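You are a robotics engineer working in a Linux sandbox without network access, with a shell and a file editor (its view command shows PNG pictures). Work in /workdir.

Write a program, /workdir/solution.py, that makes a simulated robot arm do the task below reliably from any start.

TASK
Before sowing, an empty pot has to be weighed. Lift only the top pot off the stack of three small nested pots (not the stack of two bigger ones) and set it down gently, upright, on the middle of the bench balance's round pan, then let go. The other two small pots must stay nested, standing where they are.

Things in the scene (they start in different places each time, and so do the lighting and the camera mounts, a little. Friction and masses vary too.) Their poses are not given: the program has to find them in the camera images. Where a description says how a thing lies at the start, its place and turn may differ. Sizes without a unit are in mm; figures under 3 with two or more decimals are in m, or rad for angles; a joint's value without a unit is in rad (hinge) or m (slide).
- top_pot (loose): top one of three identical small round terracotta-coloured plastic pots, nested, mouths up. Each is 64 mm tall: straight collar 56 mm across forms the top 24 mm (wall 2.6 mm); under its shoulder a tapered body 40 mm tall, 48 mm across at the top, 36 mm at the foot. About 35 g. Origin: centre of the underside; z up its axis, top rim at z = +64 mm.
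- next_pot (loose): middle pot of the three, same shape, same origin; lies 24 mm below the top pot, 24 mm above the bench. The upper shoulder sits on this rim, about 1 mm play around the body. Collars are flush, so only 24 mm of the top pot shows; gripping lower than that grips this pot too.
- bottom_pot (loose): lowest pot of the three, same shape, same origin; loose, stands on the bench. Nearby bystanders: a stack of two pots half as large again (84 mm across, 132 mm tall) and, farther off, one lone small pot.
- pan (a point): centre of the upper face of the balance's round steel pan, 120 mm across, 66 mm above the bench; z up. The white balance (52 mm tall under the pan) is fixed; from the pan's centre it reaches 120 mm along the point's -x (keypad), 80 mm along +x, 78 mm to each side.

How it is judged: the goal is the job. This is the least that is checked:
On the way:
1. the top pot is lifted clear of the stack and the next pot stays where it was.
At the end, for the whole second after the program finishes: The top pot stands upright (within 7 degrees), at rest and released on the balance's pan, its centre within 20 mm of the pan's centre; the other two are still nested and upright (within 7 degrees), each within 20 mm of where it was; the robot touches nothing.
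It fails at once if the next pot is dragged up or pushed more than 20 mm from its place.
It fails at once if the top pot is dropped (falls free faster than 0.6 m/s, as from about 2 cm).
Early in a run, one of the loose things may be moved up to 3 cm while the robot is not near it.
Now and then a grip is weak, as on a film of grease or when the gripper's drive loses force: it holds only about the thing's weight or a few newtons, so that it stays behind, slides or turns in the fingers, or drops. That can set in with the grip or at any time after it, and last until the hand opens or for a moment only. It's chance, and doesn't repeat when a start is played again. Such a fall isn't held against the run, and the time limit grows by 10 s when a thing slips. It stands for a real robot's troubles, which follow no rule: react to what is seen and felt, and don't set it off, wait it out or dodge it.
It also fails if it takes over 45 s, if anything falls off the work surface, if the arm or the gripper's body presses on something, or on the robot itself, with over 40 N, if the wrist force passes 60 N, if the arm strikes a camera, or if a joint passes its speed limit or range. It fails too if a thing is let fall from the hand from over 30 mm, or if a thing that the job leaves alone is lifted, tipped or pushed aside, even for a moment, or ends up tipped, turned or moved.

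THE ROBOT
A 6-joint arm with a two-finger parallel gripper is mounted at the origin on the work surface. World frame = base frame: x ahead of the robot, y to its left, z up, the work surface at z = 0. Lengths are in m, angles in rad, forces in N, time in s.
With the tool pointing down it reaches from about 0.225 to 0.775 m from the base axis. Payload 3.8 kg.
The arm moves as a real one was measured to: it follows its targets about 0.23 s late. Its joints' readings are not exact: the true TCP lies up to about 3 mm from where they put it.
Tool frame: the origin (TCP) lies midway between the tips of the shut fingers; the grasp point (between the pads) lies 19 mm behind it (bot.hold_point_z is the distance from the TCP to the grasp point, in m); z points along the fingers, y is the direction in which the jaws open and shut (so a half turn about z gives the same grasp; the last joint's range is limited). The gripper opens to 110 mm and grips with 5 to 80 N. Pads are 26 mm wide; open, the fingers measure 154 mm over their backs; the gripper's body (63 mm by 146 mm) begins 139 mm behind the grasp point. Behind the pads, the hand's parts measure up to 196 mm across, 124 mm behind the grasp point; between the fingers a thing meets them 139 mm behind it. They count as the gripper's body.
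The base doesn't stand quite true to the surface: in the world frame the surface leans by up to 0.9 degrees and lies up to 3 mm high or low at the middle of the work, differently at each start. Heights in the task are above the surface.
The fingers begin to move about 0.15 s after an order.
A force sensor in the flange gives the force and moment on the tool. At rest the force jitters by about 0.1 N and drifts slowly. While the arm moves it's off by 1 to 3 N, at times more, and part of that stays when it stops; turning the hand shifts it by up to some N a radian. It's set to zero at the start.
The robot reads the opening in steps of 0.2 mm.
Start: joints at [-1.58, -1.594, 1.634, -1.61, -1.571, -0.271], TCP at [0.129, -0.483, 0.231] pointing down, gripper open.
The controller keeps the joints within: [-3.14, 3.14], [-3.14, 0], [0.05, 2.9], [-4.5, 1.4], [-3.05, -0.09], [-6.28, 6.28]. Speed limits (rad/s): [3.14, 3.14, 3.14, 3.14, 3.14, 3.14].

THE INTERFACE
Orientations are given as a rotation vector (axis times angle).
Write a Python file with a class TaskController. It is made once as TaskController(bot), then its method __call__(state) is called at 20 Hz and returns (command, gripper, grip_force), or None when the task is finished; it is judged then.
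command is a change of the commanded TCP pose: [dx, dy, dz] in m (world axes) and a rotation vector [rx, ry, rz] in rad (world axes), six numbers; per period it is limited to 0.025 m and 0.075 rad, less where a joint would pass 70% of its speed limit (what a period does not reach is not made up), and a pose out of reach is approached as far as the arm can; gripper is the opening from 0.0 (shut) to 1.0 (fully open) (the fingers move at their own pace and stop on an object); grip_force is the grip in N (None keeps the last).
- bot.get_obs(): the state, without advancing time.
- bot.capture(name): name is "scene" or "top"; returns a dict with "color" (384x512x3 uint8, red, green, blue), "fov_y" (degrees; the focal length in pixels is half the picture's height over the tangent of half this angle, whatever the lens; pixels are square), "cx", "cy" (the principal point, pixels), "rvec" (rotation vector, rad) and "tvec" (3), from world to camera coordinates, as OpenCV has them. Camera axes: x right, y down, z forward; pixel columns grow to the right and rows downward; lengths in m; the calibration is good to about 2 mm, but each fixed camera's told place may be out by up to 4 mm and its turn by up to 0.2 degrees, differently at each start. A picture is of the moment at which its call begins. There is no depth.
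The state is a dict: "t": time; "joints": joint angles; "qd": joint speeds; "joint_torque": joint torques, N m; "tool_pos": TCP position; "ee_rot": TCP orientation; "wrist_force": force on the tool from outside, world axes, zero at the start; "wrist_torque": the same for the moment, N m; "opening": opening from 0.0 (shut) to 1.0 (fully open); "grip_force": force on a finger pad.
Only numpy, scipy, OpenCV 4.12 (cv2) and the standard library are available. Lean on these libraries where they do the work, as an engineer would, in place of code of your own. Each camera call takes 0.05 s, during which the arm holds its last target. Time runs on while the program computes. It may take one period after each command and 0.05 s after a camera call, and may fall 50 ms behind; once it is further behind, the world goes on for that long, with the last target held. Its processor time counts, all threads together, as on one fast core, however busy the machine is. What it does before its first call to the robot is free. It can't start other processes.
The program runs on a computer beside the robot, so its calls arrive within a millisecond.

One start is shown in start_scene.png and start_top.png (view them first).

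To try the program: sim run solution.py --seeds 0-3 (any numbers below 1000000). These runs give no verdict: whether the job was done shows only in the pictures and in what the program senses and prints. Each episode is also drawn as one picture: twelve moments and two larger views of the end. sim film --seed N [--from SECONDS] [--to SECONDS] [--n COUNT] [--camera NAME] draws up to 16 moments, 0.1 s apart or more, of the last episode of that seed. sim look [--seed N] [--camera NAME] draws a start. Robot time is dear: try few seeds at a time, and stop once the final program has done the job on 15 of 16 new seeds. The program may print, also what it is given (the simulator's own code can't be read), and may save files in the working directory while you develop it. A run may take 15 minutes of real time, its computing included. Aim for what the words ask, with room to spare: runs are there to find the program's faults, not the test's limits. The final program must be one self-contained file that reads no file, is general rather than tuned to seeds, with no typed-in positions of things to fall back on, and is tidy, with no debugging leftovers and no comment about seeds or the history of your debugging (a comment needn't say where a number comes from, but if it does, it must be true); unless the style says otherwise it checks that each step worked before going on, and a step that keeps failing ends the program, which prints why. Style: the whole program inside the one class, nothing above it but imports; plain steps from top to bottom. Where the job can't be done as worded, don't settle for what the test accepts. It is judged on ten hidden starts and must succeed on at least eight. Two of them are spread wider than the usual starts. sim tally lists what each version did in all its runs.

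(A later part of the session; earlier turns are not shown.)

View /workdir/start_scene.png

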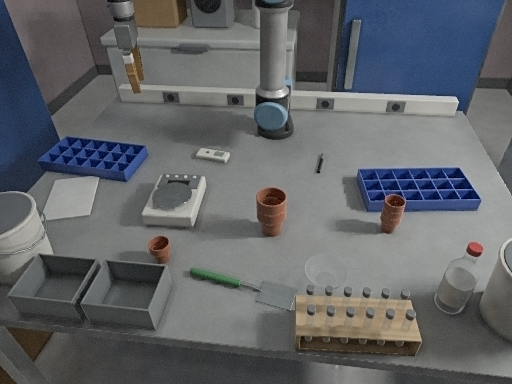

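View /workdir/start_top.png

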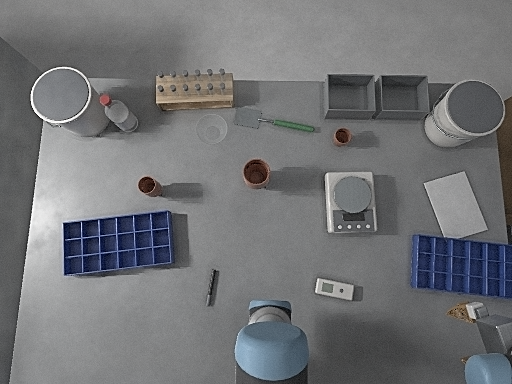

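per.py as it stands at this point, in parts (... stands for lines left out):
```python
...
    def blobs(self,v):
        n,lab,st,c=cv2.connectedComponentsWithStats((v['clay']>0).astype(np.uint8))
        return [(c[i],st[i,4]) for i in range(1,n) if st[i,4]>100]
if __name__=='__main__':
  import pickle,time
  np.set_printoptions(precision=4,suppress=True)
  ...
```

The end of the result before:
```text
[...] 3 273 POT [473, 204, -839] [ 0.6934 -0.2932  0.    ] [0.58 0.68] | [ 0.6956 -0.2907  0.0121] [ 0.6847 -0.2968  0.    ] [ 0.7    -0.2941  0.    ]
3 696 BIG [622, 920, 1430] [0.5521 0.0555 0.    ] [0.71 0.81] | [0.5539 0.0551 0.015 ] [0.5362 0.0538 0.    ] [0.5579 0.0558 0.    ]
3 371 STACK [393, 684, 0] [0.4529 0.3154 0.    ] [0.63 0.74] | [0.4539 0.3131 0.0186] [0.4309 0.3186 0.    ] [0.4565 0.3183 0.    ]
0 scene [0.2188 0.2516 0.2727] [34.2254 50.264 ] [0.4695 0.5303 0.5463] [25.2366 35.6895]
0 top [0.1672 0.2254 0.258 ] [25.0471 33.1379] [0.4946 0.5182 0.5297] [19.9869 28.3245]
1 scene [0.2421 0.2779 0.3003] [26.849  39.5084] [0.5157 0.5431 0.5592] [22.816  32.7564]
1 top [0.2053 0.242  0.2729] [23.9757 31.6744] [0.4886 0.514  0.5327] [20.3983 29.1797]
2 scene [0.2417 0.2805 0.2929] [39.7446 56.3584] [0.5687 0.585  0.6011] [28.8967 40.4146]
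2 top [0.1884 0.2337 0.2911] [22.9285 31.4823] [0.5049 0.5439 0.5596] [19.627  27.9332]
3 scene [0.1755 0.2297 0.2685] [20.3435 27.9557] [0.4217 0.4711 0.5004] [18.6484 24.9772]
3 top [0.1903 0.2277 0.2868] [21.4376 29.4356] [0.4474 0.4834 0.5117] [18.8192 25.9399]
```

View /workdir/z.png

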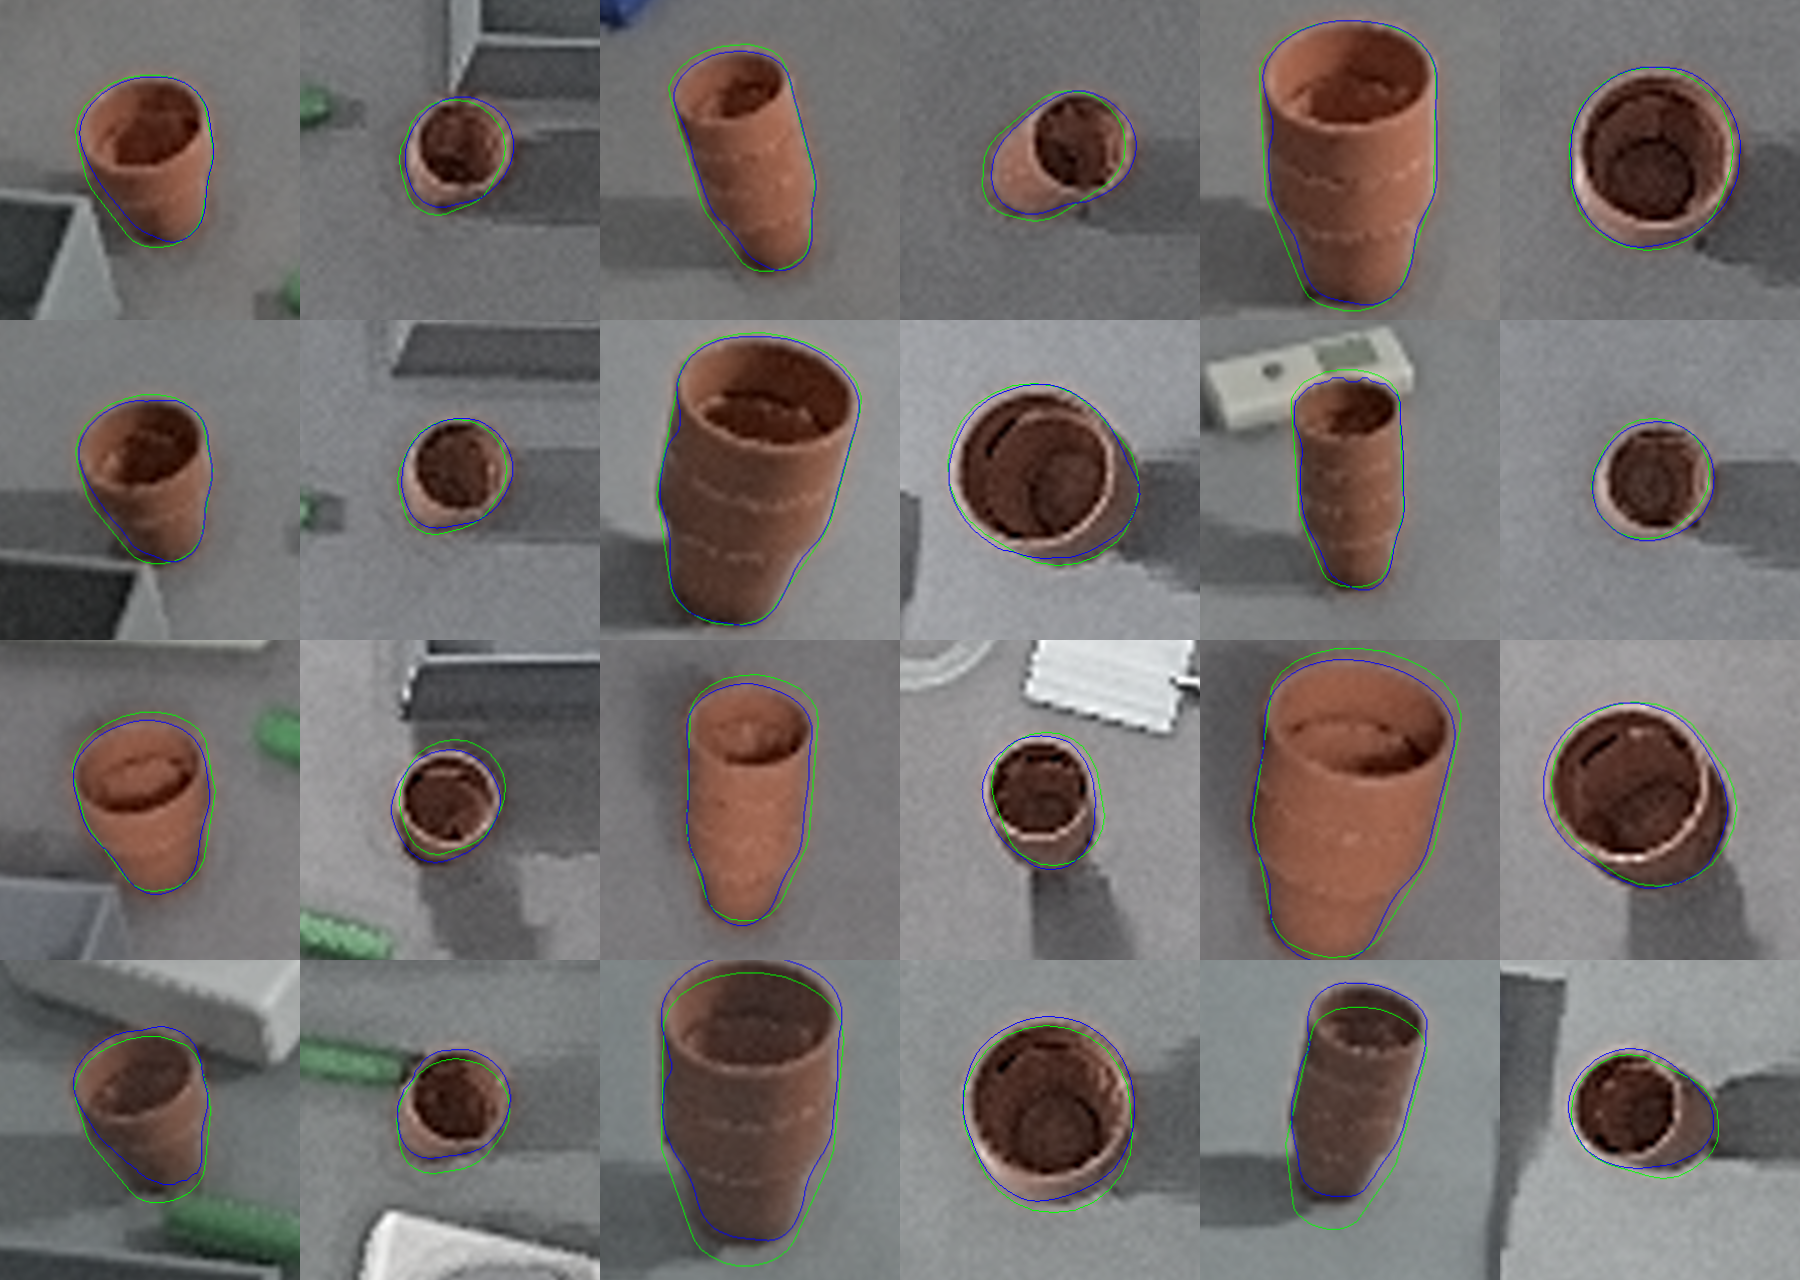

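```bash
cd /workdir; mkdir -p ex; python3 - <<'E'
s=open('per.py').read()
s=s[:s.index("if __name__")].replace('class P:','from scipy.spatial.transform import Rotation as Rot\nimport pickle\nclass TaskController:')
s+='''
    def __init__(self,bot):
        self.bot=bot;self.g=self.run();self.log=[];self.shots={};self.open=1.;self.force=15
    def __call__(self,st):
        if not self.log: self.p=st['tool_pos'].copy();self.R=Rot.from_rotvec(st['ee_rot'])
        self.st=st;self.log.append(dict(st,cmd=self.p.copy()))
        c=next(self.g,None)
        if c is None:
            pickle.dump((self.log,self.shots),open('/workdir/ex/e.pkl','wb'));return None
        return c,self.open,self.force
    def step(self,p,R):
        c=np.r_[p-self.p,(R*self.R.inv()).as_rotvec()];self.p=p;self.R=R;return c
    def move(self,p,R=None,v=.3):
        p0,R0=self.p,self.R;w=((R0 if R is None else R)*R0.inv()).as_rotvec();d=np.linalg.norm(p-p0)
        n=int(max(1.5*d/v,1.5*np.linalg.norm(w)/1.2,np.sqrt(6*d/1.2))/.05)+1
        for i in range(1,n+1):
            s=i/n;s=s*s*(3-2*s);yield self.step(p0+s*(p-p0),Rot.from_rotvec(s*w)*R0)
    def wait(self,t):
        for _ in range(round(t/.05)): yield np.zeros(6)
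    def snap(self,n):
        self.shots[n]=([self.bot.capture(c) for c in('scene','top')],self.st);print(n,self.st['t'],self.st['tool_pos']-self.p,self.st['opening'],self.st['grip_force'],self.st['wrist_force'])
    def run(self):
        self.snap('start');vs=[self.view(s) for s in self.shots['start'][0]]
        for c,a in self.blobs(vs[1]):
            best=[]
            for nm in('POT','STACK','BIG'):
                sh=getattr(self,nm);r=self.fit(vs,sh,self.unproject(vs[1],c,sh[-1][0]*.7)*[1,1,0])
                best.append((sum(self.cover(v['clay'],self.outline(v,sh,r[0]))[0] for v in vs),nm,r[0]))
            if max(best)[1]=='STACK': S=max(best)[2]
        print(S);U=self.UP
        R=Rot.from_matrix(np.array([[-1,0,0],[0,1,0],[0,0,-1.]]))
        yield from self.move(S+.2*U,R);yield from self.wait(.6);self.snap('high')
        yield from self.move(S+.14*U,R);yield from self.wait(.6);self.snap('open')
        self.open=0;yield from self.wait(1.2);self.snap('shut')
        self.open=.044/.11;yield from self.wait(1);self.snap('probe')
        f0=self.st['wrist_force'][2]
        while self.st['wrist_force'][2]-f0<4 and self.p[2]>.09: yield self.step(self.p-.0006*U,R)
        z=self.st['tool_pos'][2]
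        yield from self.wait(.5);self.snap('touch')
        yield from self.move(S+(z+.008)*U);yield from self.wait(.3)
        self.open=.8;yield from self.wait(.7)
        yield from self.move(S+(z-.016)*U);yield from self.wait(.5);self.snap('around')
        self.open=0;yield from self.wait(1.2);self.snap('grip')
        yield from self.move(S+(z+.06)*U,v=.08);yield from self.wait(.6);self.snap('lifted')
        yield from self.move(S+(z+.06)*U+[-.1,0,0]);yield from self.move(S+.07*U+[-.1,0,0]);yield from self.wait(.6);self.snap('low')
        f0=self.st['wrist_force'][2]
        while self.st['wrist_force'][2]-f0<3 and self.p[2]>.03: yield self.step(self.p-.0006*U,R)
        yield from self.wait(.5);self.snap('down')
        self.open=.8;yield from self.wait(.7)
        yield from self.move(self.p+.1*U);yield from self.wait(.3);self.snap('end')
'''
open('ex1.py','w').write(s)
E
sim run ex1.py --seeds 0
cat > c2.py <<'E'
from per import *
import pickle
np.set_printoptions(precision=2,suppress=True,linewidth=200)
log,sh=pickle.load(open('ex/e.pkl','rb'));p=P()
for l in log[::2]: print('%.2f'%l['t'],l['cmd']*1e3,(l['tool_pos']-l['cmd'])*1e3,l['wrist_force'],l['wrist_torque'],'%.1f %.1f'%(l['opening']*110,l['grip_force']))
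T=[]
for n,(s,st) in sh.items():
    v=p.view(s[0]);c=p.project(v,st['tool_pos'])
    T.append(cv2.resize(cv2.getRectSubPix(v['rgb'][...,::-1].copy(),(90,130),tuple(np.round(c)+[.5,-9.5])),None,fx=4,fy=4,interpolation=cv2.INTER_CUBIC))
T+=[T[0]*0]*(12-len(T))
cv2.imwrite('z.png',np.vstack([np.hstack(T[:6]),np.hstack(T[6:])]))
E
python3 c2.py
```

View /workdir/z.png

```text
seed 0: ran (26.97 s, 0.07 s of it while the program computed)
  peaks (forces smoothed over 0.04 s; joint_speed as a share of its limit): {'wrist_N': 9.49, 'joint_speed': 0.32}
  printed:
    start 0.0 [0. 0. 0.] 1.0005067873303168 0.0 [0. 0. 0.]
    [0.45202135 0.31495465 0.        ]
    high 5.1167 [-2.43548274e-05 -5.59518595e-05 -3.05380768e-06] 1.0005067873303168 0.0 [-7.03950137 -3.53425426 -0.30927659]
    open 6.3667 [3.37454039e-06 2.58681087e-06 1.72435301e-04] 1.0005067873303168 0.0 [-6.52718426 -3.08695218 -0.06855146]
    shut 7.6667 [-9.42847639e-07  5.32845248e-06  4.04752735e-06] 0.004018099547511312 0.0 [-6.44913854 -2.93478209 -0.25010279]
    probe 8.7667 [ 2.52895800e-07  1.40158256e-06 -2.36507974e-06] 0.3998009049773756 0.0 [-6.48453663 -2.95786399 -0.05785507]
    touch 13.5667 [6.71574228e-06 1.94765646e-05 7.67211281e-05] 0.3998009049773756 0.09659451435027222 [-7.35403951 -3.15746576  0.38227029]
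    around 15.7667 [-8.37019903e-07 -1.46331345e-05  2.88838929e-04] 0.7996018099547512 0.05580368586379336 [-6.15236429 -3.2843862   0.19328011]
    grip 17.0667 [3.50851407e-05 1.90075856e-05 4.95202097e-05] 0.09241628959276019 14.766582115154279 [-6.68767211 -3.01707983  0.48309411]
    lifted 19.2167 [-3.55805041e-05 -7.82279839e-06 -1.03437217e-04] 0.09241628959276019 14.798422026705111 [-6.29097523 -3.22862686 -1.29453218]
    low 21.3167 [-4.73221222e-05 -1.71326057e-05  1.31476058e-04] 0.09241628959276019 14.798092634895283 [-6.90013334 -2.78154749 -0.56790017]
    down 23.7167 [0.0005758  0.00065982 0.00078926] 0.08839819004524888 16.44129536938067 [-7.05875156  0.05605782  9.09045722]
    end 25.5667 [ 1.93948957e-04  9.86016750e-05 -2.36619329e-03] 0.7996018099547512 0.0 [-6.60288864 -3.5649595  -0.46647886]
seed 0 drawn, picture: /workdir/pics/film_5_0.png
1 run
0.00 [ 129.41 -482.96  231.1 ] [0. 0. 0.] [0. 0. 0.] [-0. -0.  0.] 110.1 0.0
0.27 [ 129.92 -481.72  231.05] [-0.49 -1.22  0.04] [-0.   -0.2  -0.03] [-0.01 -0.   -0.  ] 110.1 0.0
0.37 [ 131.4  -478.06  230.91] [-1.8  -4.45  0.16] [-0.34 -0.3   0.03] [-0.05  0.02  0.01] 110.1 0.0
0.47 [ 133.8  -472.1   230.68] [-3.54 -8.73  0.31] [-0.67 -0.56 -0.39] [-0.07  0.03  0.  ] 110.1 0.0
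0.57 [ 137.09 -463.96  230.36] [ -5.41 -13.34   0.45] [-0.4  -0.25 -0.87] [-0.06  0.02 -0.  ] 110.1 0.0
0.67 [ 141.22 -453.76  229.96] [ -7.28 -18.04   0.69] [-0.66 -0.29  0.15] [-0.07  0.04  0.01] 110.1 0.0
0.77 [ 146.13 -441.61  229.49] [ -9.07 -22.58   0.91] [-1.58 -0.56  0.68] [-0.06  0.06  0.01] 110.1 0.0
0.87 [ 151.79 -427.62  228.94] [-10.77 -26.9    1.12] [-0.82 -0.97 -0.51] [-0.06  0.04 -0.  ] 110.1 0.0
0.97 [ 158.13 -411.93  228.33] [-12.36 -30.99   1.35] [-1.37 -0.85 -0.76] [-0.05  0.03  0.  ] 110.1 0.0
1.07 [ 165.13 -394.63  227.66] [-13.82 -34.83   1.57] [-1.01  0.34 -0.04] [-0.06  0.06  0.  ] 110.1 0.0
1.17 [ 172.72 -375.85  226.93] [-15.17 -38.42   1.78] [-0.86 -0.37 -0.52] [-0.04  0.06 -0.01] 110.1 0.0
1.27 [ 180.87 -355.7   226.14] [-16.4  -41.73   1.98] [-1.48 -0.16 -0.12] [-0.04  0.06 -0.01] 110.1 0.0
1.37 [ 189.52 -334.3   225.31] [-17.5  -44.79   2.16] [-1.6   1.25 -0.83] [-0.03  0.06 -0.  ] 110.1 0.0
1.47 [ 198.63 -311.77  224.43] [-18.49 -47.61   2.33] [-1.49 -0.28 -0.29] [-0.04  0.07 -0.01] 110.1 0.0
1.57 [ 208.15 -288.21  223.51] [-19.35 -50.15   2.46] [-2.48 -0.15 -0.2 ] [-0.03  0.08 -0.01] 110.1 0.0
1.67 [ 218.04 -263.76  222.56] [-20.08 -52.45   2.56] [-1.66 -0.47 -0.1 ] [-0.02  0.07 -0.  ] 110.1 0.0
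1.77 [ 228.24 -238.53  221.57] [-20.69 -54.48   2.63] [-2.41  0.92 -0.9 ] [-0.03  0.07 -0.  ] 110.1 0.0
1.87 [ 238.72 -212.62  220.56] [-21.19 -56.28   2.68] [-2.03 -0.22 -0.33] [-0.02  0.08 -0.02] 110.1 0.0
1.97 [ 249.41 -186.16  219.53] [-21.57 -57.83   2.69] [-1.78 -0.87 -0.37] [-0.01  0.09 -0.01] 110.1 0.0
2.07 [ 260.29 -159.26  218.48] [-21.85 -59.13   2.67] [-2.83 -1.01 -0.74] [-0.03  0.11 -0.01] 110.1 0.0
2.17 [ 271.29 -132.05  217.42] [-22.06 -60.2    2.62] [-3.64 -0.34 -0.59] [-0.02  0.11 -0.  ] 110.1 0.0
2.27 [ 282.38 -104.63  216.35] [-22.2  -61.04   2.57] [-3.73  0.03  0.56] [-0.03  0.13 -0.01] 110.1 0.0
2.37 [293.5  -77.12 215.28] [-22.26 -61.69   2.58] [-4.21 -0.63 -0.57] [-0.04  0.12 -0.01] 110.1 0.0
2.47 [304.61 -49.65 214.21] [-22.33 -62.04   2.49] [-3.81 -0.26 -0.03] [-0.04  0.12 -0.01] 110.1 0.0
2.57 [315.66 -22.32 213.15] [-22.33 -62.2    2.46] [-3.87 -1.    0.32] [-0.03  0.13 -0.02] 110.1 0.0
2.67 [326.6    4.75 212.09] [-22.27 -62.11   2.5 ] [-4.35 -0.61 -0.45] [-0.03  0.14 -0.03] 110.1 0.0
2.77 [337.39  31.44 211.05] [-22.14 -61.76   2.53] [-3.67  0.47 -1.25] [-0.04  0.15 -0.03] 110.1 0.0
2.87 [347.99  57.64 210.03] [-21.92 -61.11   2.59] [-4.71 -1.9   0.13] [-0.05  0.15 -0.02] 110.1 0.0
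2.97 [358.33  83.23 209.03] [-21.6  -60.15   2.66] [-4.55 -0.71  0.4 ] [-0.04  0.15 -0.03] 110.1 0.0
3.07 [368.38 108.09 208.06] [-21.19 -58.86   2.71] [-5.15 -0.98  0.08] [-0.06  0.15 -0.03] 110.1 0.0
3.17 [378.09 132.1  207.13] [-20.67 -57.24   2.73] [-5.68 -1.5  -0.85] [-0.04  0.15 -0.03] 110.1 0.0
3.27 [387.41 155.16 206.23] [-20.05 -55.31   2.73] [-5.3  -1.82  0.66] [-0.07  0.18 -0.03] 110.1 0.0
3.37 [396.3  177.14 205.37] [-19.32 -53.06   2.69] [-5.8  -2.95 -0.27] [-0.07  0.18 -0.03] 110.1 0.0
3.47 [404.71 197.93 204.56] [-18.5  -50.52   2.61] [-6.18 -1.7  -0.08] [-0.05  0.18 -0.04] 110.1 0.0
3.57 [412.58 217.41 203.8 ] [-17.56 -47.7    2.51] [-6.03 -3.27 -0.13] [-0.07  0.19 -0.05] 110.1 0.0
3.67 [419.88 235.46 203.1 ] [-16.52 -44.61   2.36] [-6.6  -2.28 -0.27] [-0.07  0.19 -0.04] 110.1 0.0
3.77 [426.56 251.98 202.45] [-15.37 -41.26   2.2 ] [-6.02 -3.07  0.32] [-0.09  0.18 -0.03] 110.1 0.0
3.87 [432.56 266.83 201.88] [-14.11 -37.65   2.  ] [-5.89 -2.27 -0.63] [-0.06  0.19 -0.03] 110.1 0.0
3.97 [437.85 279.91 201.37] [-12.74 -33.79   1.78] [-6.59 -2.68 -0.67] [-0.07  0.18 -0.04] 110.1 0.0
4.07 [442.38 291.1  200.93] [-11.26 -29.69   1.54] [-6.47 -3.05  0.82] [-0.07  0.18 -0.05] 110.1 0.0
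4.17 [446.09 300.29 200.57] [ -9.66 -25.33   1.3 ] [-6.79 -3.59 -0.3 ] [-0.07  0.2  -0.05] 110.1 0.0
4.27 [448.95 307.35 200.3 ] [ -7.95 -20.74   1.03] [-6.36 -3.52 -0.09] [-0.07  0.19 -0.05] 110.1 0.0
4.37 [450.9  312.17 200.11] [ -6.12 -15.9    0.77] [-7.23 -2.97 -0.67] [-0.08  0.2  -0.05] 110.1 0.0
4.47 [451.89 314.64 200.01] [ -4.18 -10.82   0.51] [-6.5  -2.71 -0.38] [-0.09  0.18 -0.05] 110.1 0.0
4.57 [452.02 314.95 200.  ] [-2.25 -5.82  0.25] [-6.33 -3.02 -0.45] [-0.07  0.18 -0.05] 110.1 0.0
4.67 [452.02 314.95 200.  ] [-1.05 -2.71  0.12] [-6.95 -3.57 -0.66] [-0.08  0.21 -0.05] 110.1 0.0
4.77 [452.02 314.95 200.  ] [-0.48 -1.21  0.02] [-7.03 -3.68 -0.31] [-0.12  0.21 -0.06] 110.1 0.0
4.87 [452.02 314.95 200.  ] [-0.21 -0.52  0.  ] [-6.93 -3.66 -0.15] [-0.13  0.21 -0.04] 110.1 0.0
4.97 [452.02 314.95 200.  ] [-0.09 -0.22  0.  ] [-6.87 -3.44 -0.27] [-0.13  0.22 -0.05] 110.1 0.0
5.07 [452.02 314.95 200.  ] [-0.03 -0.09  0.  ] [-6.97 -3.6  -0.42] [-0.14  0.21 -0.05] 110.1 0.0
5.27 [452.02 314.95 198.6 ] [-0.01 -0.01  1.4 ] [-6.9  -3.67 -0.22] [-0.13  0.22 -0.06] 110.1 0.0
5.37 [452.02 314.95 189.05] [ 0.06  0.02 10.45] [-6.91 -3.44  0.49] [-0.14  0.23 -0.05] 110.1 0.0
5.47 [452.02 314.95 174.08] [ 0.16  0.07 21.72] [-7.08 -3.22  1.02] [-0.13  0.21 -0.06] 110.1 0.0
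5.57 [452.02 314.95 158.03] [ 0.29  0.11 29.24] [-7.09 -3.7   1.16] [-0.12  0.23 -0.06] 110.1 0.0
5.67 [452.02 314.95 145.23] [ 0.35  0.14 29.69] [-5.69 -3.22  0.99] [-0.13  0.19 -0.04] 110.1 0.0
5.77 [452.02 314.95 140.  ] [ 0.3   0.12 21.62] [-6.49 -3.45 -0.15] [-0.12  0.22 -0.05] 110.1 0.0
5.87 [452.02 314.95 140.  ] [ 0.11  0.04 10.99] [-6.29 -3.63 -0.33] [-0.12  0.19 -0.05] 110.1 0.0
5.97 [452.02 314.95 140.  ] [ 0.01 -0.    5.01] [-6.3  -3.5   0.32] [-0.13  0.22 -0.05] 110.1 0.0
6.07 [452.02 314.95 140.  ] [0.01 0.   2.21] [-6.65 -2.72 -0.01] [-0.12  0.21 -0.06] 110.1 0.0
6.17 [452.02 314.95 140.  ] [-0.   -0.    0.95] [-6.84 -2.95  0.04] [-0.11  0.21 -0.05] 110.1 0.0
6.27 [452.02 314.95 140.  ] [-0.01 -0.    0.4 ] [-6.62 -3.39 -0.23] [-0.12  0.2  -0.05] 110.1 0.0
6.37 [452.02 314.95 140.  ] [0.   0.   0.17] [-6.53 -3.09 -0.07] [-0.12  0.21 -0.06] 110.1 0.0
6.57 [452.02 314.95 140.  ] [-0.    0.    0.03] [-6.55 -3.23 -0.12] [-0.12  0.2  -0.05] 110.1 0.0
6.67 [452.02 314.95 140.  ] [-0.    0.    0.01] [-6.51 -3.16 -0.07] [-0.12  0.2  -0.05] 101.0 0.0
6.77 [452.02 314.95 140.  ] [-0.    0.    0.01] [-6.51 -3.11  0.04] [-0.12  0.21 -0.05] 64.8 0.0
6.87 [452.02 314.95 140.  ] [0.01 0.   0.01] [-6.58 -3.   -0.06] [-0.12  0.21 -0.05] 23.6 0.0
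6.97 [452.02 314.95 140.  ] [0.01 0.   0.  ] [-6.7  -3.08 -0.06] [-0.11  0.2  -0.05] 2.9 0.0
7.07 [452.02 314.95 140.  ] [0. 0. 0.] [-6.51 -3.01  0.04] [-0.13  0.21 -0.05] 0.4 0.0
7.17 [452.02 314.95 140.  ] [ 0.  0. -0.] [-6.52 -2.97  0.04] [-0.12  0.21 -0.06] 0.4 0.0
7.27 [452.02 314.95 140.  ] [ 0.  0. -0.] [-6.76 -2.96 -0.05] [-0.12  0.2  -0.04] 0.4 0.0
7.37 [452.02 314.95 140.  ] [0. 0. 0.] [-6.6  -2.85 -0.08] [-0.12  0.21 -0.05] 0.4 0.0
7.47 [452.02 314.95 140.  ] [ 0. -0. -0.] [-6.51 -3.15  0.05] [-0.12  0.19 -0.05] 0.4 0.0
7.57 [452.02 314.95 140.  ] [ 0.  0. -0.] [-6.49 -3.02  0.1 ] [-0.13  0.2  -0.06] 0.4 0.0
7.67 [452.02 314.95 140.  ] [-0.    0.01  0.  ] [-6.45 -2.93 -0.25] [-0.13  0.2  -0.05] 0.4 0.0
7.87 [452.02 314.95 140.  ] [-0.    0.01  0.  ] [-6.51 -3.01 -0.01] [-0.12  0.2  -0.06] 0.4 0.0
7.97 [452.02 314.95 140.  ] [ 0.  0. -0.] [-6.54 -3.01 -0.08] [-0.12  0.21 -0.05] 9.5 0.0
8.07 [452.02 314.95 140.  ] [0. 0. 0.] [-6.53 -2.98  0.04] [-0.11  0.21 -0.05] 37.8 0.0
8.17 [452.02 314.95 140.  ] [-0.    0.01  0.  ] [-6.54 -2.94  0.02] [-0.11  0.21 -0.05] 43.3 0.0
8.27 [452.02 314.95 140.  ] [ 0.  0. -0.] [-6.51 -2.78  0.02] [-0.12  0.21 -0.05] 44.0 0.0
8.37 [452.02 314.95 140.  ] [ 0.  0. -0.] [-6.48 -3.02 -0.09] [-0.11  0.2  -0.05] 44.0 0.0
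8.47 [452.02 314.95 140.  ] [ 0.  0. -0.] [-6.57 -2.98  0.08] [-0.12  0.2  -0.06] 44.0 0.0
8.57 [452.02 314.95 140.  ] [ 0.  0. -0.] [-6.43 -2.89  0.09] [-0.11  0.21 -0.05] 44.0 0.0
8.67 [452.02 314.95 140.  ] [0.01 0.   0.01] [-6.52 -3.1  -0.01] [-0.12  0.19 -0.05] 44.0 0.0
8.77 [452.02 314.95 140.  ] [ 0.  0. -0.] [-6.48 -2.96 -0.06] [-0.12  0.22 -0.05] 44.0 0.0
8.97 [452.02 314.95 138.8 ] [0.01 0.01 1.17] [-6.64 -3.13  0.19] [-0.12  0.2  -0.05] 44.0 0.0
9.07 [452.02 314.95 137.6 ] [0.02 0.01 1.98] [-6.84 -3.39  0.05] [-0.14  0.21 -0.05] 44.0 0.0
9.17 [452.02 314.95 136.4 ] [0.01 0.01 2.37] [-6.61 -3.16  0.14] [-0.12  0.21 -0.06] 44.0 0.0
9.27 [452.02 314.95 135.2 ] [0.01 0.01 2.55] [-6.51 -3.16  0.6 ] [-0.13  0.22 -0.06] 44.0 0.0
9.37 [452.02 314.95 134.  ] [0.01 0.01 2.63] [-6.24 -3.06  0.13] [-0.12  0.2  -0.04] 44.0 0.0
9.47 [452.02 314.95 132.8 ] [0.01 0.   2.66] [-6.59 -3.5   0.12] [-0.13  0.2  -0.06] 44.0 0.0
9.57 [452.02 314.95 131.6 ] [0.   0.01 2.67] [-6.62 -3.4   0.19] [-0.13  0.21 -0.04] 44.0 0.0
9.67 [452.02 314.95 130.4 ] [0.01 0.   2.68] [-6.99 -3.83  0.41] [-0.14  0.22 -0.05] 44.0 0.0
9.77 [452.02 314.95 129.2 ] [0.01 0.   2.68] [-7.   -3.45  0.3 ] [-0.14  0.22 -0.05] 44.0 0.0
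9.87 [452.02 314.95 128.  ] [0.   0.   2.68] [-6.75 -3.43  0.17] [-0.13  0.21 -0.06] 44.0 0.0
9.97 [452.02 314.95 126.8 ] [0.   0.   2.69] [-7.18 -3.66  0.21] [-0.15  0.21 -0.05] 44.0 0.0
10.07 [452.02 314.95 125.6 ] [0.   0.   2.68] [-6.78 -3.26  0.23] [-0.14  0.22 -0.06] 44.0 0.0
10.17 [452.02 314.95 124.4 ] [0.01 0.   2.69] [-6.7 -2.8  0.3] [-0.12  0.2  -0.06] 44.0 0.0
10.27 [452.02 314.95 123.2 ] [0.   0.   2.68] [-6.73 -3.37 -0.01] [-0.14  0.21 -0.05] 44.0 0.0
10.37 [452.02 314.95 122.  ] [0.   0.   2.67] [-6.82 -3.51  0.34] [-0.13  0.21 -0.06] 44.0 0.0
10.47 [452.02 314.95 120.8 ] [0.01 0.   2.69] [-6.29 -2.75  0.2 ] [-0.12  0.2  -0.05] 44.0 0.0
10.57 [452.02 314.95 119.6 ] [0.01 0.   2.69] [-6.79 -3.31  0.24] [-0.12  0.21 -0.06] 44.0 0.0
10.67 [452.02 314.95 118.4 ] [0.01 0.   2.69] [-6.24 -3.37  0.62] [-0.14  0.19 -0.05] 44.0 0.0
10.77 [452.02 314.95 117.2 ] [0.01 0.   2.69] [-6.99 -3.16  0.59] [-0.12  0.22 -0.06] 44.0 0.0
10.87 [452.02 314.95 116.  ] [0.   0.01 2.68] [-6.95 -3.18  0.52] [-0.12  0.22 -0.06] 44.0 0.0
10.97 [452.02 314.95 114.8 ] [0.01 0.01 2.69] [-6.63 -2.94  0.75] [-0.1   0.21 -0.06] 44.0 0.4
11.07 [452.02 314.95 113.6 ] [0.08 0.1  2.79] [-6.45 -2.27  0.58] [ 0.16  0.18 -0.05] 44.0 0.4
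11.17 [452.02 314.95 112.4 ] [0.01 0.04 2.71] [-7.25 -2.89  0.05] [-0.01  0.21 -0.06] 44.0 0.1
11.27 [452.02 314.95 111.2 ] [0.02 0.04 2.71] [-7.2  -3.03  0.23] [-0.05  0.22 -0.06] 44.0 0.1
11.37 [452.02 314.95 110.  ] [0.02 0.05 2.71] [-7.32 -3.09  0.25] [-0.04  0.22 -0.05] 44.0 0.1
11.47 [452.02 314.95 108.8 ] [0.02 0.04 2.72] [-7.01 -3.02 -0.17] [-0.03  0.22 -0.04] 44.0 0.1
11.57 [452.02 314.95 107.6 ] [0.02 0.04 2.71] [-6.78 -2.74  0.21] [-0.06  0.21 -0.06] 44.0 0.1
11.67 [452.02 314.95 106.4 ] [0.01 0.03 2.71] [-6.9  -3.27  0.5 ] [-0.09  0.23 -0.05] 44.0 0.1
11.77 [452.02 314.95 105.2 ] [0.01 0.02 2.7 ] [-6.73 -3.36  0.37] [-0.11  0.23 -0.05] 44.0 0.1
11.87 [452.02 314.95 104.  ] [0.01 0.02 2.7 ] [-6.94 -3.25  0.21] [-0.1   0.23 -0.06] 44.0 0.1
11.97 [452.02 314.95 102.8 ] [0.01 0.02 2.71] [-6.33 -2.98  0.11] [-0.09  0.23 -0.04] 44.0 0.1
12.07 [452.02 314.95 101.6 ] [0.01 0.02 2.71] [-6.3  -3.39  0.12] [-0.1   0.22 -0.05] 44.0 0.1
12.17 [452.02 314.95 100.4 ] [0.01 0.02 2.7 ] [-6.64 -3.17  0.07] [-0.1   0.22 -0.05] 44.0 0.1
12.27 [452.02 314.95  99.2 ] [0.01 0.03 2.7 ] [-7.12 -2.97  0.23] [-0.08  0.23 -0.06] 44.0 0.1
12.37 [452.02 314.95  98.  ] [0.02 0.02 2.71] [-6.83 -2.71  0.53] [-0.09  0.23 -0.06] 44.0 0.1
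12.47 [452.02 314.95  96.8 ] [0.01 0.02 2.7 ] [-6.88 -2.62  0.67] [-0.09  0.22 -0.05] 44.0 0.2
12.57 [452.02 314.95  95.6 ] [0.01 0.02 2.7 ] [-6.54 -2.53  0.34] [-0.09  0.21 -0.05] 44.0 0.1
12.67 [452.02 314.95  94.4 ] [0.02 0.02 2.71] [-6.87 -3.15  0.26] [-0.1   0.21 -0.06] 44.0 0.1
12.77 [452.02 314.95  93.2 ] [0.01 0.02 2.7 ] [-6.57 -2.81  0.41] [-0.08  0.21 -0.05] 44.0 0.1
12.87 [452.02 314.95  92.  ] [0.02 0.02 2.7 ] [-6.61 -3.12  0.65] [-0.09  0.2  -0.05] 44.0 0.2
12.97 [452.02 314.95  90.8 ] [0.01 0.02 2.7 ] [-6.42 -3.5   0.81] [-0.12  0.21 -0.05] 44.0 0.1
13.07 [452.02 314.95  89.6 ] [0.01 0.02 2.7 ] [-6.13 -3.    0.56] [-0.1   0.21 -0.05] 44.0 0.1
13.17 [452.02 314.95  89.6 ] [0.01 0.01 1.53] [-6.77 -2.95  0.59] [-0.11  0.22 -0.05] 44.0 0.1
13.27 [452.02 314.95  89.6 ] [-0.01  0.01  0.73] [-6.89 -3.22  0.17] [-0.12  0.23 -0.06] 44.0 0.1
13.37 [452.02 314.95  89.6 ] [0.   0.01 0.33] [-7.02 -3.29  0.41] [-0.12  0.22 -0.06] 44.0 0.1
13.47 [452.02 314.95  89.6 ] [0.01 0.01 0.15] [-7.16 -3.08  0.29] [-0.11  0.24 -0.05] 44.0 0.1
13.57 [452.02 314.95  89.6 ] [0.01 0.02 0.08] [-7.35 -3.16  0.38] [-0.12  0.23 -0.06] 44.0 0.1
13.77 [452.02 314.95  93.37] [-0.    0.01 -3.68] [-7.12 -3.17  0.36] [-0.11  0.22 -0.05] 44.0 0.1
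13.87 [452.02 314.95  99.19] [-0.08 -0.02 -8.34] [-7.37 -2.96 -0.08] [-0.09  0.24 -0.05] 44.0 0.1
13.97 [452.02 314.95 100.3 ] [-0.03  0.   -6.23] [-7.59 -2.96  0.28] [-0.08  0.24 -0.06] 44.0 0.1
14.07 [452.02 314.95 100.3 ] [ 0.06  0.04 -3.13] [-6.82 -2.61 -0.04] [-0.07  0.23 -0.06] 44.0 0.1
14.17 [452.02 314.95 100.3 ] [ 0.05  0.04 -1.42] [-6.83 -2.75 -0.01] [-0.07  0.22 -0.06] 44.0 0.1
14.27 [452.02 314.95 100.3 ] [ 0.03  0.03 -0.62] [-7.17 -3.23 -0.26] [-0.07  0.23 -0.06] 44.0 0.1
14.37 [452.02 314.95 100.3 ] [ 0.02  0.03 -0.26] [-7.02 -2.99 -0.29] [-0.08  0.22 -0.05] 44.0 0.1
14.47 [452.02 314.95 100.3 ] [ 0.    0.03 -0.11] [-6.78 -3.23 -0.35] [-0.08  0.21 -0.06] 69.8 0.1
14.57 [452.02 314.95 100.3 ] [ 0.01  0.   -0.04] [-6.8  -3.41 -0.18] [-0.13  0.21 -0.05] 85.7 0.0
14.67 [452.02 314.95 100.3 ] [ 0.    0.01 -0.02] [-6.81 -3.33 -0.27] [-0.09  0.21 -0.05] 87.7 0.1
14.77 [452.02 314.95 100.3 ] [ 0.    0.01 -0.  ] [-6.69 -3.28 -0.44] [-0.13  0.2  -0.05] 88.0 0.0
14.87 [452.02 314.95 100.3 ] [0.01 0.01 0.  ] [-6.92 -3.09 -0.5 ] [-0.1   0.22 -0.06] 88.0 0.0
14.97 [452.02 314.95  98.97] [-0.    0.01  1.33] [-6.84 -3.38 -0.33] [-0.11  0.21 -0.07] 88.0 0.0
15.07 [452.02 314.95  90.85] [0.07 0.04 8.99] [-6.97 -3.25  0.35] [-0.12  0.21 -0.06] 88.0 0.0
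15.17 [452.02 314.95  81.06] [ 0.1   0.05 15.56] [-7.49 -3.02  0.62] [-0.13  0.23 -0.06] 88.0 0.0
15.27 [452.02 314.95  76.3 ] [ 0.16  0.06 14.08] [-6.74 -3.21  0.16] [-0.14  0.22 -0.05] 88.0 0.0
15.37 [452.02 314.95  76.3 ] [0.02 0.01 7.5 ] [-6.66 -3.46 -0.71] [-0.13  0.19 -0.05] 88.0 0.1
15.47 [452.02 314.95  76.3 ] [-0.02 -0.01  3.49] [-6.96 -3.17 -0.37] [-0.12  0.21 -0.05] 88.0 0.0
15.57 [452.02 314.95  76.3 ] [-0.03 -0.03  1.53] [-6.51 -3.68 -0.07] [-0.18  0.21 -0.05] 88.0 0.1
15.67 [452.02 314.95  76.3 ] [-0.02 -0.02  0.65] [-6.13 -3.31 -0.2 ] [-0.16  0.2  -0.05] 88.0 0.0
15.77 [452.02 314.95  76.3 ] [-0.   -0.01  0.29] [-6.15 -3.28  0.19] [-0.15  0.18 -0.06] 88.0 0.1
15.97 [452.02 314.95  76.3 ] [-0.   -0.02  0.05] [-6.36 -2.95 -0.07] [-0.14  0.2  -0.05] 88.0 0.0
16.07 [452.02 314.95  76.3 ] [ 0.   -0.02  0.02] [-6.33 -3.24 -0.02] [-0.17  0.21 -0.06] 78.9 0.1
16.17 [452.02 314.95  76.3 ] [ 0.01 -0.01  0.01] [-6.39 -3.    0.09] [-0.14  0.2  -0.04] 42.7 0.0
16.27 [452.02 314.95  76.3 ] [0.06 0.13 0.09] [-6.15 -4.45  0.29] [-0.53  0.08 -0.04] 10.2 14.8
16.37 [452.02 314.95  76.3 ] [0.03 0.02 0.04] [-6.65 -2.98  0.69] [-0.11  0.23 -0.06] 10.2 14.8
16.47 [452.02 314.95  76.3 ] [0.03 0.02 0.04] [-6.87 -2.99  0.58] [-0.12  0.22 -0.06] 10.2 14.8
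16.57 [452.02 314.95  76.3 ] [0.03 0.02 0.04] [-6.59 -2.81  0.62] [-0.12  0.22 -0.06] 10.2 14.8
16.67 [452.02 314.95  76.3 ] [0.03 0.02 0.04] [-6.69 -2.93  0.62] [-0.12  0.22 -0.05] 10.2 14.8
16.77 [452.02 314.95  76.3 ] [0.03 0.02 0.04] [-6.79 -3.1   0.56] [-0.12  0.23 -0.05] 10.2 14.8
16.87 [452.02 314.95  76.3 ] [0.03 0.02 0.04] [-6.69 -2.84  0.51] [-0.1   0.22 -0.06] 10.2 14.8
16.97 [452.02 314.95  76.3 ] [0.03 0.02 0.04] [-6.79 -3.02  0.52] [-0.12  0.23 -0.05] 10.2 14.8
17.07 [452.02 314.95  76.3 ] [0.04 0.02 0.05] [-6.69 -3.02  0.48] [-0.12  0.23 -0.05] 10.2 14.8
17.27 [452.02 314.95  77.33] [ 0.02  0.01 -0.98] [-6.65 -2.91  0.33] [-0.12  0.22 -0.05] 10.2 14.8
17.37 [452.02 314.95  80.24] [-0.07 -0.05 -3.61] [-6.65 -3.36 -0.79] [-0.2   0.2  -0.05] 10.2 14.8
17.47 [452.02 314.95  84.71] [-0.1  -0.05 -6.8 ] [-6.74 -3.91 -1.49] [-0.14  0.22 -0.05] 10.2 14.8
17.57 [452.02 314.95  90.46] [-0.1  -0.04 -9.87] [-6.95 -2.6  -2.47] [-0.1   0.21 -0.06] 10.2 14.8
17.67 [452.02 314.95  97.18] [ -0.07  -0.01 -12.52] [-7.34 -3.08 -1.42] [-0.09  0.22 -0.06] 10.2 14.8
17.77 [452.02 314.95 104.57] [ -0.04  -0.   -14.62] [-7.17 -2.92 -1.69] [-0.06  0.2  -0.05] 10.2 14.8
17.87 [452.02 314.95 112.33] [ -0.     0.01 -16.09] [-6.5  -2.88 -1.52] [-0.09  0.2  -0.04] 10.2 14.8
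17.97 [452.02 314.95 120.17] [  0.03   0.02 -16.93] [-6.57 -2.7  -0.62] [-0.08  0.18 -0.04] 10.2 14.8
18.07 [452.02 314.95 127.79] [  0.05   0.04 -17.1 ] [-6.8  -2.37 -0.99] [-0.1   0.2  -0.06] 10.2 14.8
18.17 [452.02 314.95 134.88] [  0.07   0.03 -16.6 ] [-6.61 -3.24 -1.78] [-0.1   0.2  -0.05] 10.2 14.8
18.27 [452.02 314.95 141.15] [  0.09   0.04 -15.42] [-6.63 -3.34 -1.47] [-0.1   0.2  -0.05] 10.2 14.8
18.37 [452.02 314.95 146.3 ] [  0.09   0.04 -13.59] [-6.82 -3.57 -0.3 ] [-0.11  0.23 -0.05] 10.2 14.8
18.47 [452.02 314.95 150.03] [  0.08   0.04 -11.08] [-6.37 -3.19 -1.17] [-0.11  0.2  -0.06] 10.2 14.8
18.57 [452.02 314.95 152.03] [ 0.08  0.03 -7.9 ] [-6.85 -2.85 -0.57] [-0.11  0.21 -0.04] 10.2 14.8
18.67 [452.02 314.95 152.3 ] [ 0.06  0.03 -4.33] [-6.97 -3.1  -1.43] [-0.1   0.21 -0.06] 10.2 14.8
18.77 [452.02 314.95 152.3 ] [ 0.04  0.02 -2.04] [-6.94 -3.13 -1.1 ] [-0.1   0.21 -0.05] 10.2 14.8
18.87 [452.02 314.95 152.3 ] [ 0.    0.01 -0.94] [-6.61 -3.17 -1.17] [-0.11  0.21 -0.06] 10.2 14.8
18.97 [452.02 314.95 152.3 ] [-0.02 -0.   -0.44] [-6.54 -3.29 -1.28] [-0.12  0.2  -0.05] 10.2 14.8
19.07 [452.02 314.95 152.3 ] [-0.01  0.   -0.21] [-6.46 -3.54 -1.34] [-0.12  0.2  -0.05] 10.2 14.8
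19.17 [452.02 314.95 152.3 ] [-0.04 -0.01 -0.14] [-6.15 -3.3  -1.27] [-0.11  0.19 -0.05] 10.2 14.8
19.37 [450.75 314.95 152.3 ] [ 1.24 -0.01 -0.08] [-6.53 -3.44 -1.33] [-0.11  0.2  -0.06] 10.2 14.8
19.47 [441.62 314.95 152.3 ] [ 9.86 -0.02 -0.08] [-6.11 -3.31 -1.13] [-0.11  0.11 -0.05] 10.2 14.8
19.57 [426.1  314.95 152.3 ] [21.81 -0.05 -0.14] [-5.14 -3.27 -0.79] [-0.11  0.04 -0.06] 10.2 14.8
19.67 [407.01 314.95 152.3 ] [32.31 -0.   -0.08] [-5.78 -2.76 -1.3 ] [-0.11  0.06 -0.05] 10.2 14.8
19.77 [387.22 314.95 152.3 ] [38.65  0.11  0.05] [-5.79 -3.44 -0.68] [-0.11  0.1  -0.05] 10.2 14.8
19.87 [369.56 314.95 152.3 ] [39.6   0.24  0.21] [-6.9  -4.07 -1.64] [-0.11  0.16 -0.04] 10.2 14.8
19.97 [356.88 314.95 152.3 ] [34.62  0.34  0.32] [-6.63 -3.84 -0.44] [-0.1   0.25 -0.05] 10.2 14.8
20.07 [352.02 314.95 152.3 ] [23.48  0.35  0.34] [-6.52 -3.12 -1.55] [-0.1   0.32 -0.05] 10.2 14.8
20.17 [352.02 314.95 147.05] [11.82  0.28  5.45] [-7.22 -3.74 -0.4 ] [-0.11  0.37 -0.06] 10.2 14.8
20.27 [352.02 314.95 133.72] [ 5.52  0.24 16.96] [-6.84 -3.66 -0.06] [-0.12  0.31 -0.04] 10.2 14.8
20.37 [352.02 314.95 115.89] [ 2.63  0.22 28.39] [-7.22 -4.01  0.83] [-0.13  0.27 -0.05] 10.2 14.8
20.47 [352.02 314.95  97.16] [ 1.41  0.24 35.46] [-6.81 -3.34  0.18] [-0.12  0.22 -0.04] 10.2 14.8
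20.57 [352.02 314.95  81.13] [ 0.94  0.27 36.27] [-6.77 -3.   -0.37] [-0.11  0.23 -0.06] 10.2 14.8
20.67 [352.02 314.95  71.39] [ 0.66  0.24 29.74] [-6.49 -3.01 -1.55] [-0.11  0.21 -0.06] 10.2 14.8
20.77 [352.02 314.95  70.  ] [ 0.36  0.13 17.07] [-7.36 -2.97 -1.77] [-0.11  0.22 -0.05] 10.2 14.8
20.87 [352.02 314.95  70.  ] [0.07 0.02 8.02] [-6.64 -3.3  -1.38] [-0.12  0.21 -0.06] 10.2 14.8
20.97 [352.02 314.95  70.  ] [0.03 0.01 3.6 ] [-6.42 -3.37 -1.1 ] [-0.1   0.2  -0.06] 10.2 14.8
21.07 [352.02 314.95  70.  ] [-0.04 -0.02  1.51] [-6.67 -3.34 -0.58] [-0.12  0.22 -0.05] 10.2 14.8
21.17 [352.02 314.95  70.  ] [-0.05 -0.02  0.61] [-6.7  -3.12 -0.29] [-0.11  0.21 -0.05] 10.2 14.8
21.27 [352.02 314.95  70.  ] [-0.05 -0.02  0.23] [-6.66 -3.01 -0.18] [-0.1   0.21 -0.06] 10.2 14.8
21.47 [352.02 314.95  69.4 ] [-0.05 -0.02  0.59] [-6.92 -2.99 -0.33] [-0.11  0.22 -0.06] 10.2 14.8
21.57 [352.02 314.95  68.2 ] [-0.02 -0.01  1.61] [-6.54 -2.72 -0.37] [-0.1   0.21 -0.05] 10.2 14.8
21.67 [352.02 314.95  67.  ] [-0.03 -0.01  2.16] [-6.58 -2.81 -0.72] [-0.11  0.21 -0.05] 10.2 14.8
21.77 [352.02 314.95  65.8 ] [-0.03 -0.01  2.43] [-6.33 -2.48 -0.27] [-0.1   0.21 -0.05] 10.2 14.8
21.87 [352.02 314.95  64.6 ] [-0.04 -0.01  2.54] [-6.46 -3.04  0.05] [-0.11  0.21 -0.05] 10.2 14.8
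21.97 [352.02 314.95  63.4 ] [-0.04 -0.02  2.59] [-6.91 -2.85 -0.3 ] [-0.1   0.22 -0.06] 10.2 14.8
22.07 [352.02 314.95  62.2 ] [-0.04 -0.02  2.61] [-6.49 -3.12  0.01] [-0.11  0.21 -0.05] 10.2 14.8
22.17 [352.02 314.95  61.  ] [-0.04 -0.01  2.63] [-6.81 -3.13 -0.53] [-0.12  0.21 -0.06] 10.2 14.8
22.27 [352.02 314.95  59.8 ] [-0.04 -0.01  2.63] [-6.85 -2.88 -0.37] [-0.1   0.22 -0.06] 10.2 14.8
22.37 [352.02 314.95  58.6 ] [-0.04 -0.01  2.63] [-6.67 -2.4  -0.35] [-0.1   0.21 -0.06] 10.2 14.8
22.47 [352.02 314.95  57.4 ] [-0.04 -0.01  2.63] [-6.82 -2.87 -0.57] [-0.11  0.2  -0.05] 10.2 14.8
22.57 [352.02 314.95  56.2 ] [-0.04 -0.01  2.63] [-6.51 -3.32 -0.36] [-0.12  0.21 -0.04] 10.2 14.8
22.67 [352.02 314.95  55.  ] [-0.04 -0.01  2.64] [-6.8  -3.48 -0.61] [-0.12  0.21 -0.05] 10.2 14.8
22.77 [352.02 314.95  53.8 ] [-0.05 -0.02  2.63] [-6.64 -3.17 -0.4 ] [-0.11  0.21 -0.06] 10.2 14.8
22.87 [352.02 314.95  52.6 ] [-0.04 -0.01  2.64] [-6.21 -2.47 -0.49] [-0.1   0.2  -0.06] 10.2 14.8
22.97 [352.02 314.95  51.4 ] [-0.04 -0.01  2.64] [-6.91 -3.49 -0.53] [-0.12  0.2  -0.05] 10.2 14.8
23.07 [352.02 314.95  50.2 ] [-0.04 -0.02  2.63] [-7.   -3.6  -0.11] [-0.13  0.21 -0.05] 10.2 14.8
23.17 [352.02 314.95  49.  ] [-0.01  0.02  2.66] [-6.88 -2.57  1.29] [ 0.06  0.25 -0.06] 9.9 14.8
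23.27 [352.02 314.95  48.4 ] [0.25 0.3  2.37] [-7.08 -0.84  5.19] [ 0.51  0.25 -0.07] 9.9 15.2
23.37 [352.02 314.95  48.4 ] [0.4  0.46 1.55] [-6.69 -0.24  7.  ] [ 0.62  0.24 -0.06] 9.7 15.9
23.47 [352.02 314.95  48.4 ] [0.48 0.52 1.08] [-6.88 -0.8   7.54] [ 0.59  0.25 -0.05] 9.7 16.2
23.57 [352.02 314.95  48.4 ] [0.54 0.59 0.88] [-6.64 -0.14  8.54] [ 0.79  0.25 -0.05] 9.7 16.4
23.67 [352.02 314.95  48.4 ] [0.57 0.64 0.81] [-7.07 -0.14  8.82] [ 0.84  0.28 -0.06] 9.7 16.4
23.87 [352.02 314.95  48.4 ] [0.56 0.58 0.71] [-6.99 -0.46  8.19] [ 0.68  0.25 -0.05] 9.7 16.5
23.97 [352.02 314.95  48.4 ] [0.56 0.59 0.7 ] [-6.89 -0.46  8.29] [ 0.69  0.24 -0.06] 9.7 16.5
24.07 [352.02 314.95  48.4 ] [0.03 0.05 0.1 ] [-6.61 -1.29 -0.2 ] [ 0.38  0.21 -0.04] 35.6 0.6
24.17 [352.02 314.95  48.4 ] [0.01 0.02 0.02] [-6.35 -3.16 -0.18] [-0.1   0.2  -0.05] 74.3 0.1
24.27 [352.02 314.95  48.4 ] [0. 0. 0.] [-6.31 -3.3  -0.08] [-0.14  0.19 -0.05] 86.4 0.0
24.37 [352.02 314.95  48.4 ] [-0.   -0.01  0.  ] [-6.16 -3.12 -0.13] [-0.13  0.19 -0.04] 87.7 0.0
24.47 [352.02 314.95  48.4 ] [ 0.01 -0.01 -0.  ] [-6.23 -3.35 -0.12] [-0.12  0.19 -0.06] 88.0 0.0
24.57 [352.02 314.95  49.67] [-0.   -0.   -1.27] [-6.24 -3.66 -0.18] [-0.22  0.2  -0.05] 88.0 0.1
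24.67 [352.02 314.95  58.8 ] [-0.07 -0.04 -9.93] [-6.76 -3.07 -0.61] [-0.12  0.2  -0.05] 88.0 0.0
24.77 [352.02 314.95  74.33] [ -0.15  -0.08 -21.97] [-7.23 -3.31 -1.41] [-0.12  0.22 -0.06] 88.0 0.0
24.87 [352.02 314.95  93.41] [ -0.07  -0.04 -32.52] [-7.03 -3.   -1.54] [-0.12  0.22 -0.05] 88.0 0.0
24.97 [352.02 314.95 113.2 ] [  0.18   0.08 -38.91] [-7.11 -3.11 -0.95] [-0.14  0.2  -0.05] 88.0 0.0
25.07 [352.02 314.95 130.86] [  0.47   0.22 -39.9 ] [-6.06 -3.02 -1.07] [-0.13  0.2  -0.04] 88.0 0.0
25.17 [352.02 314.95 143.54] [  0.67   0.32 -34.9 ] [-6.67 -3.57 -0.21] [-0.13  0.21 -0.05] 88.0 0.0
25.27 [352.02 314.95 148.4 ] [  0.72   0.35 -23.67] [-6.49 -4.18  0.09] [-0.11  0.2  -0.05] 88.0 0.0
25.37 [352.02 314.95 148.4 ] [  0.62   0.3  -11.88] [-6.68 -3.47  1.02] [-0.13  0.2  -0.05] 88.0 0.0
25.47 [352.02 314.95 148.4 ] [ 0.39  0.19 -5.4 ] [-6.57 -3.06  0.06] [-0.13  0.22 -0.07] 88.0 0.0
25.57 [352.02 314.95 148.4 ] [ 0.19  0.1  -2.37] [-6.6  -3.56 -0.47] [-0.13  0.21 -0.06] 88.0 0.0
```

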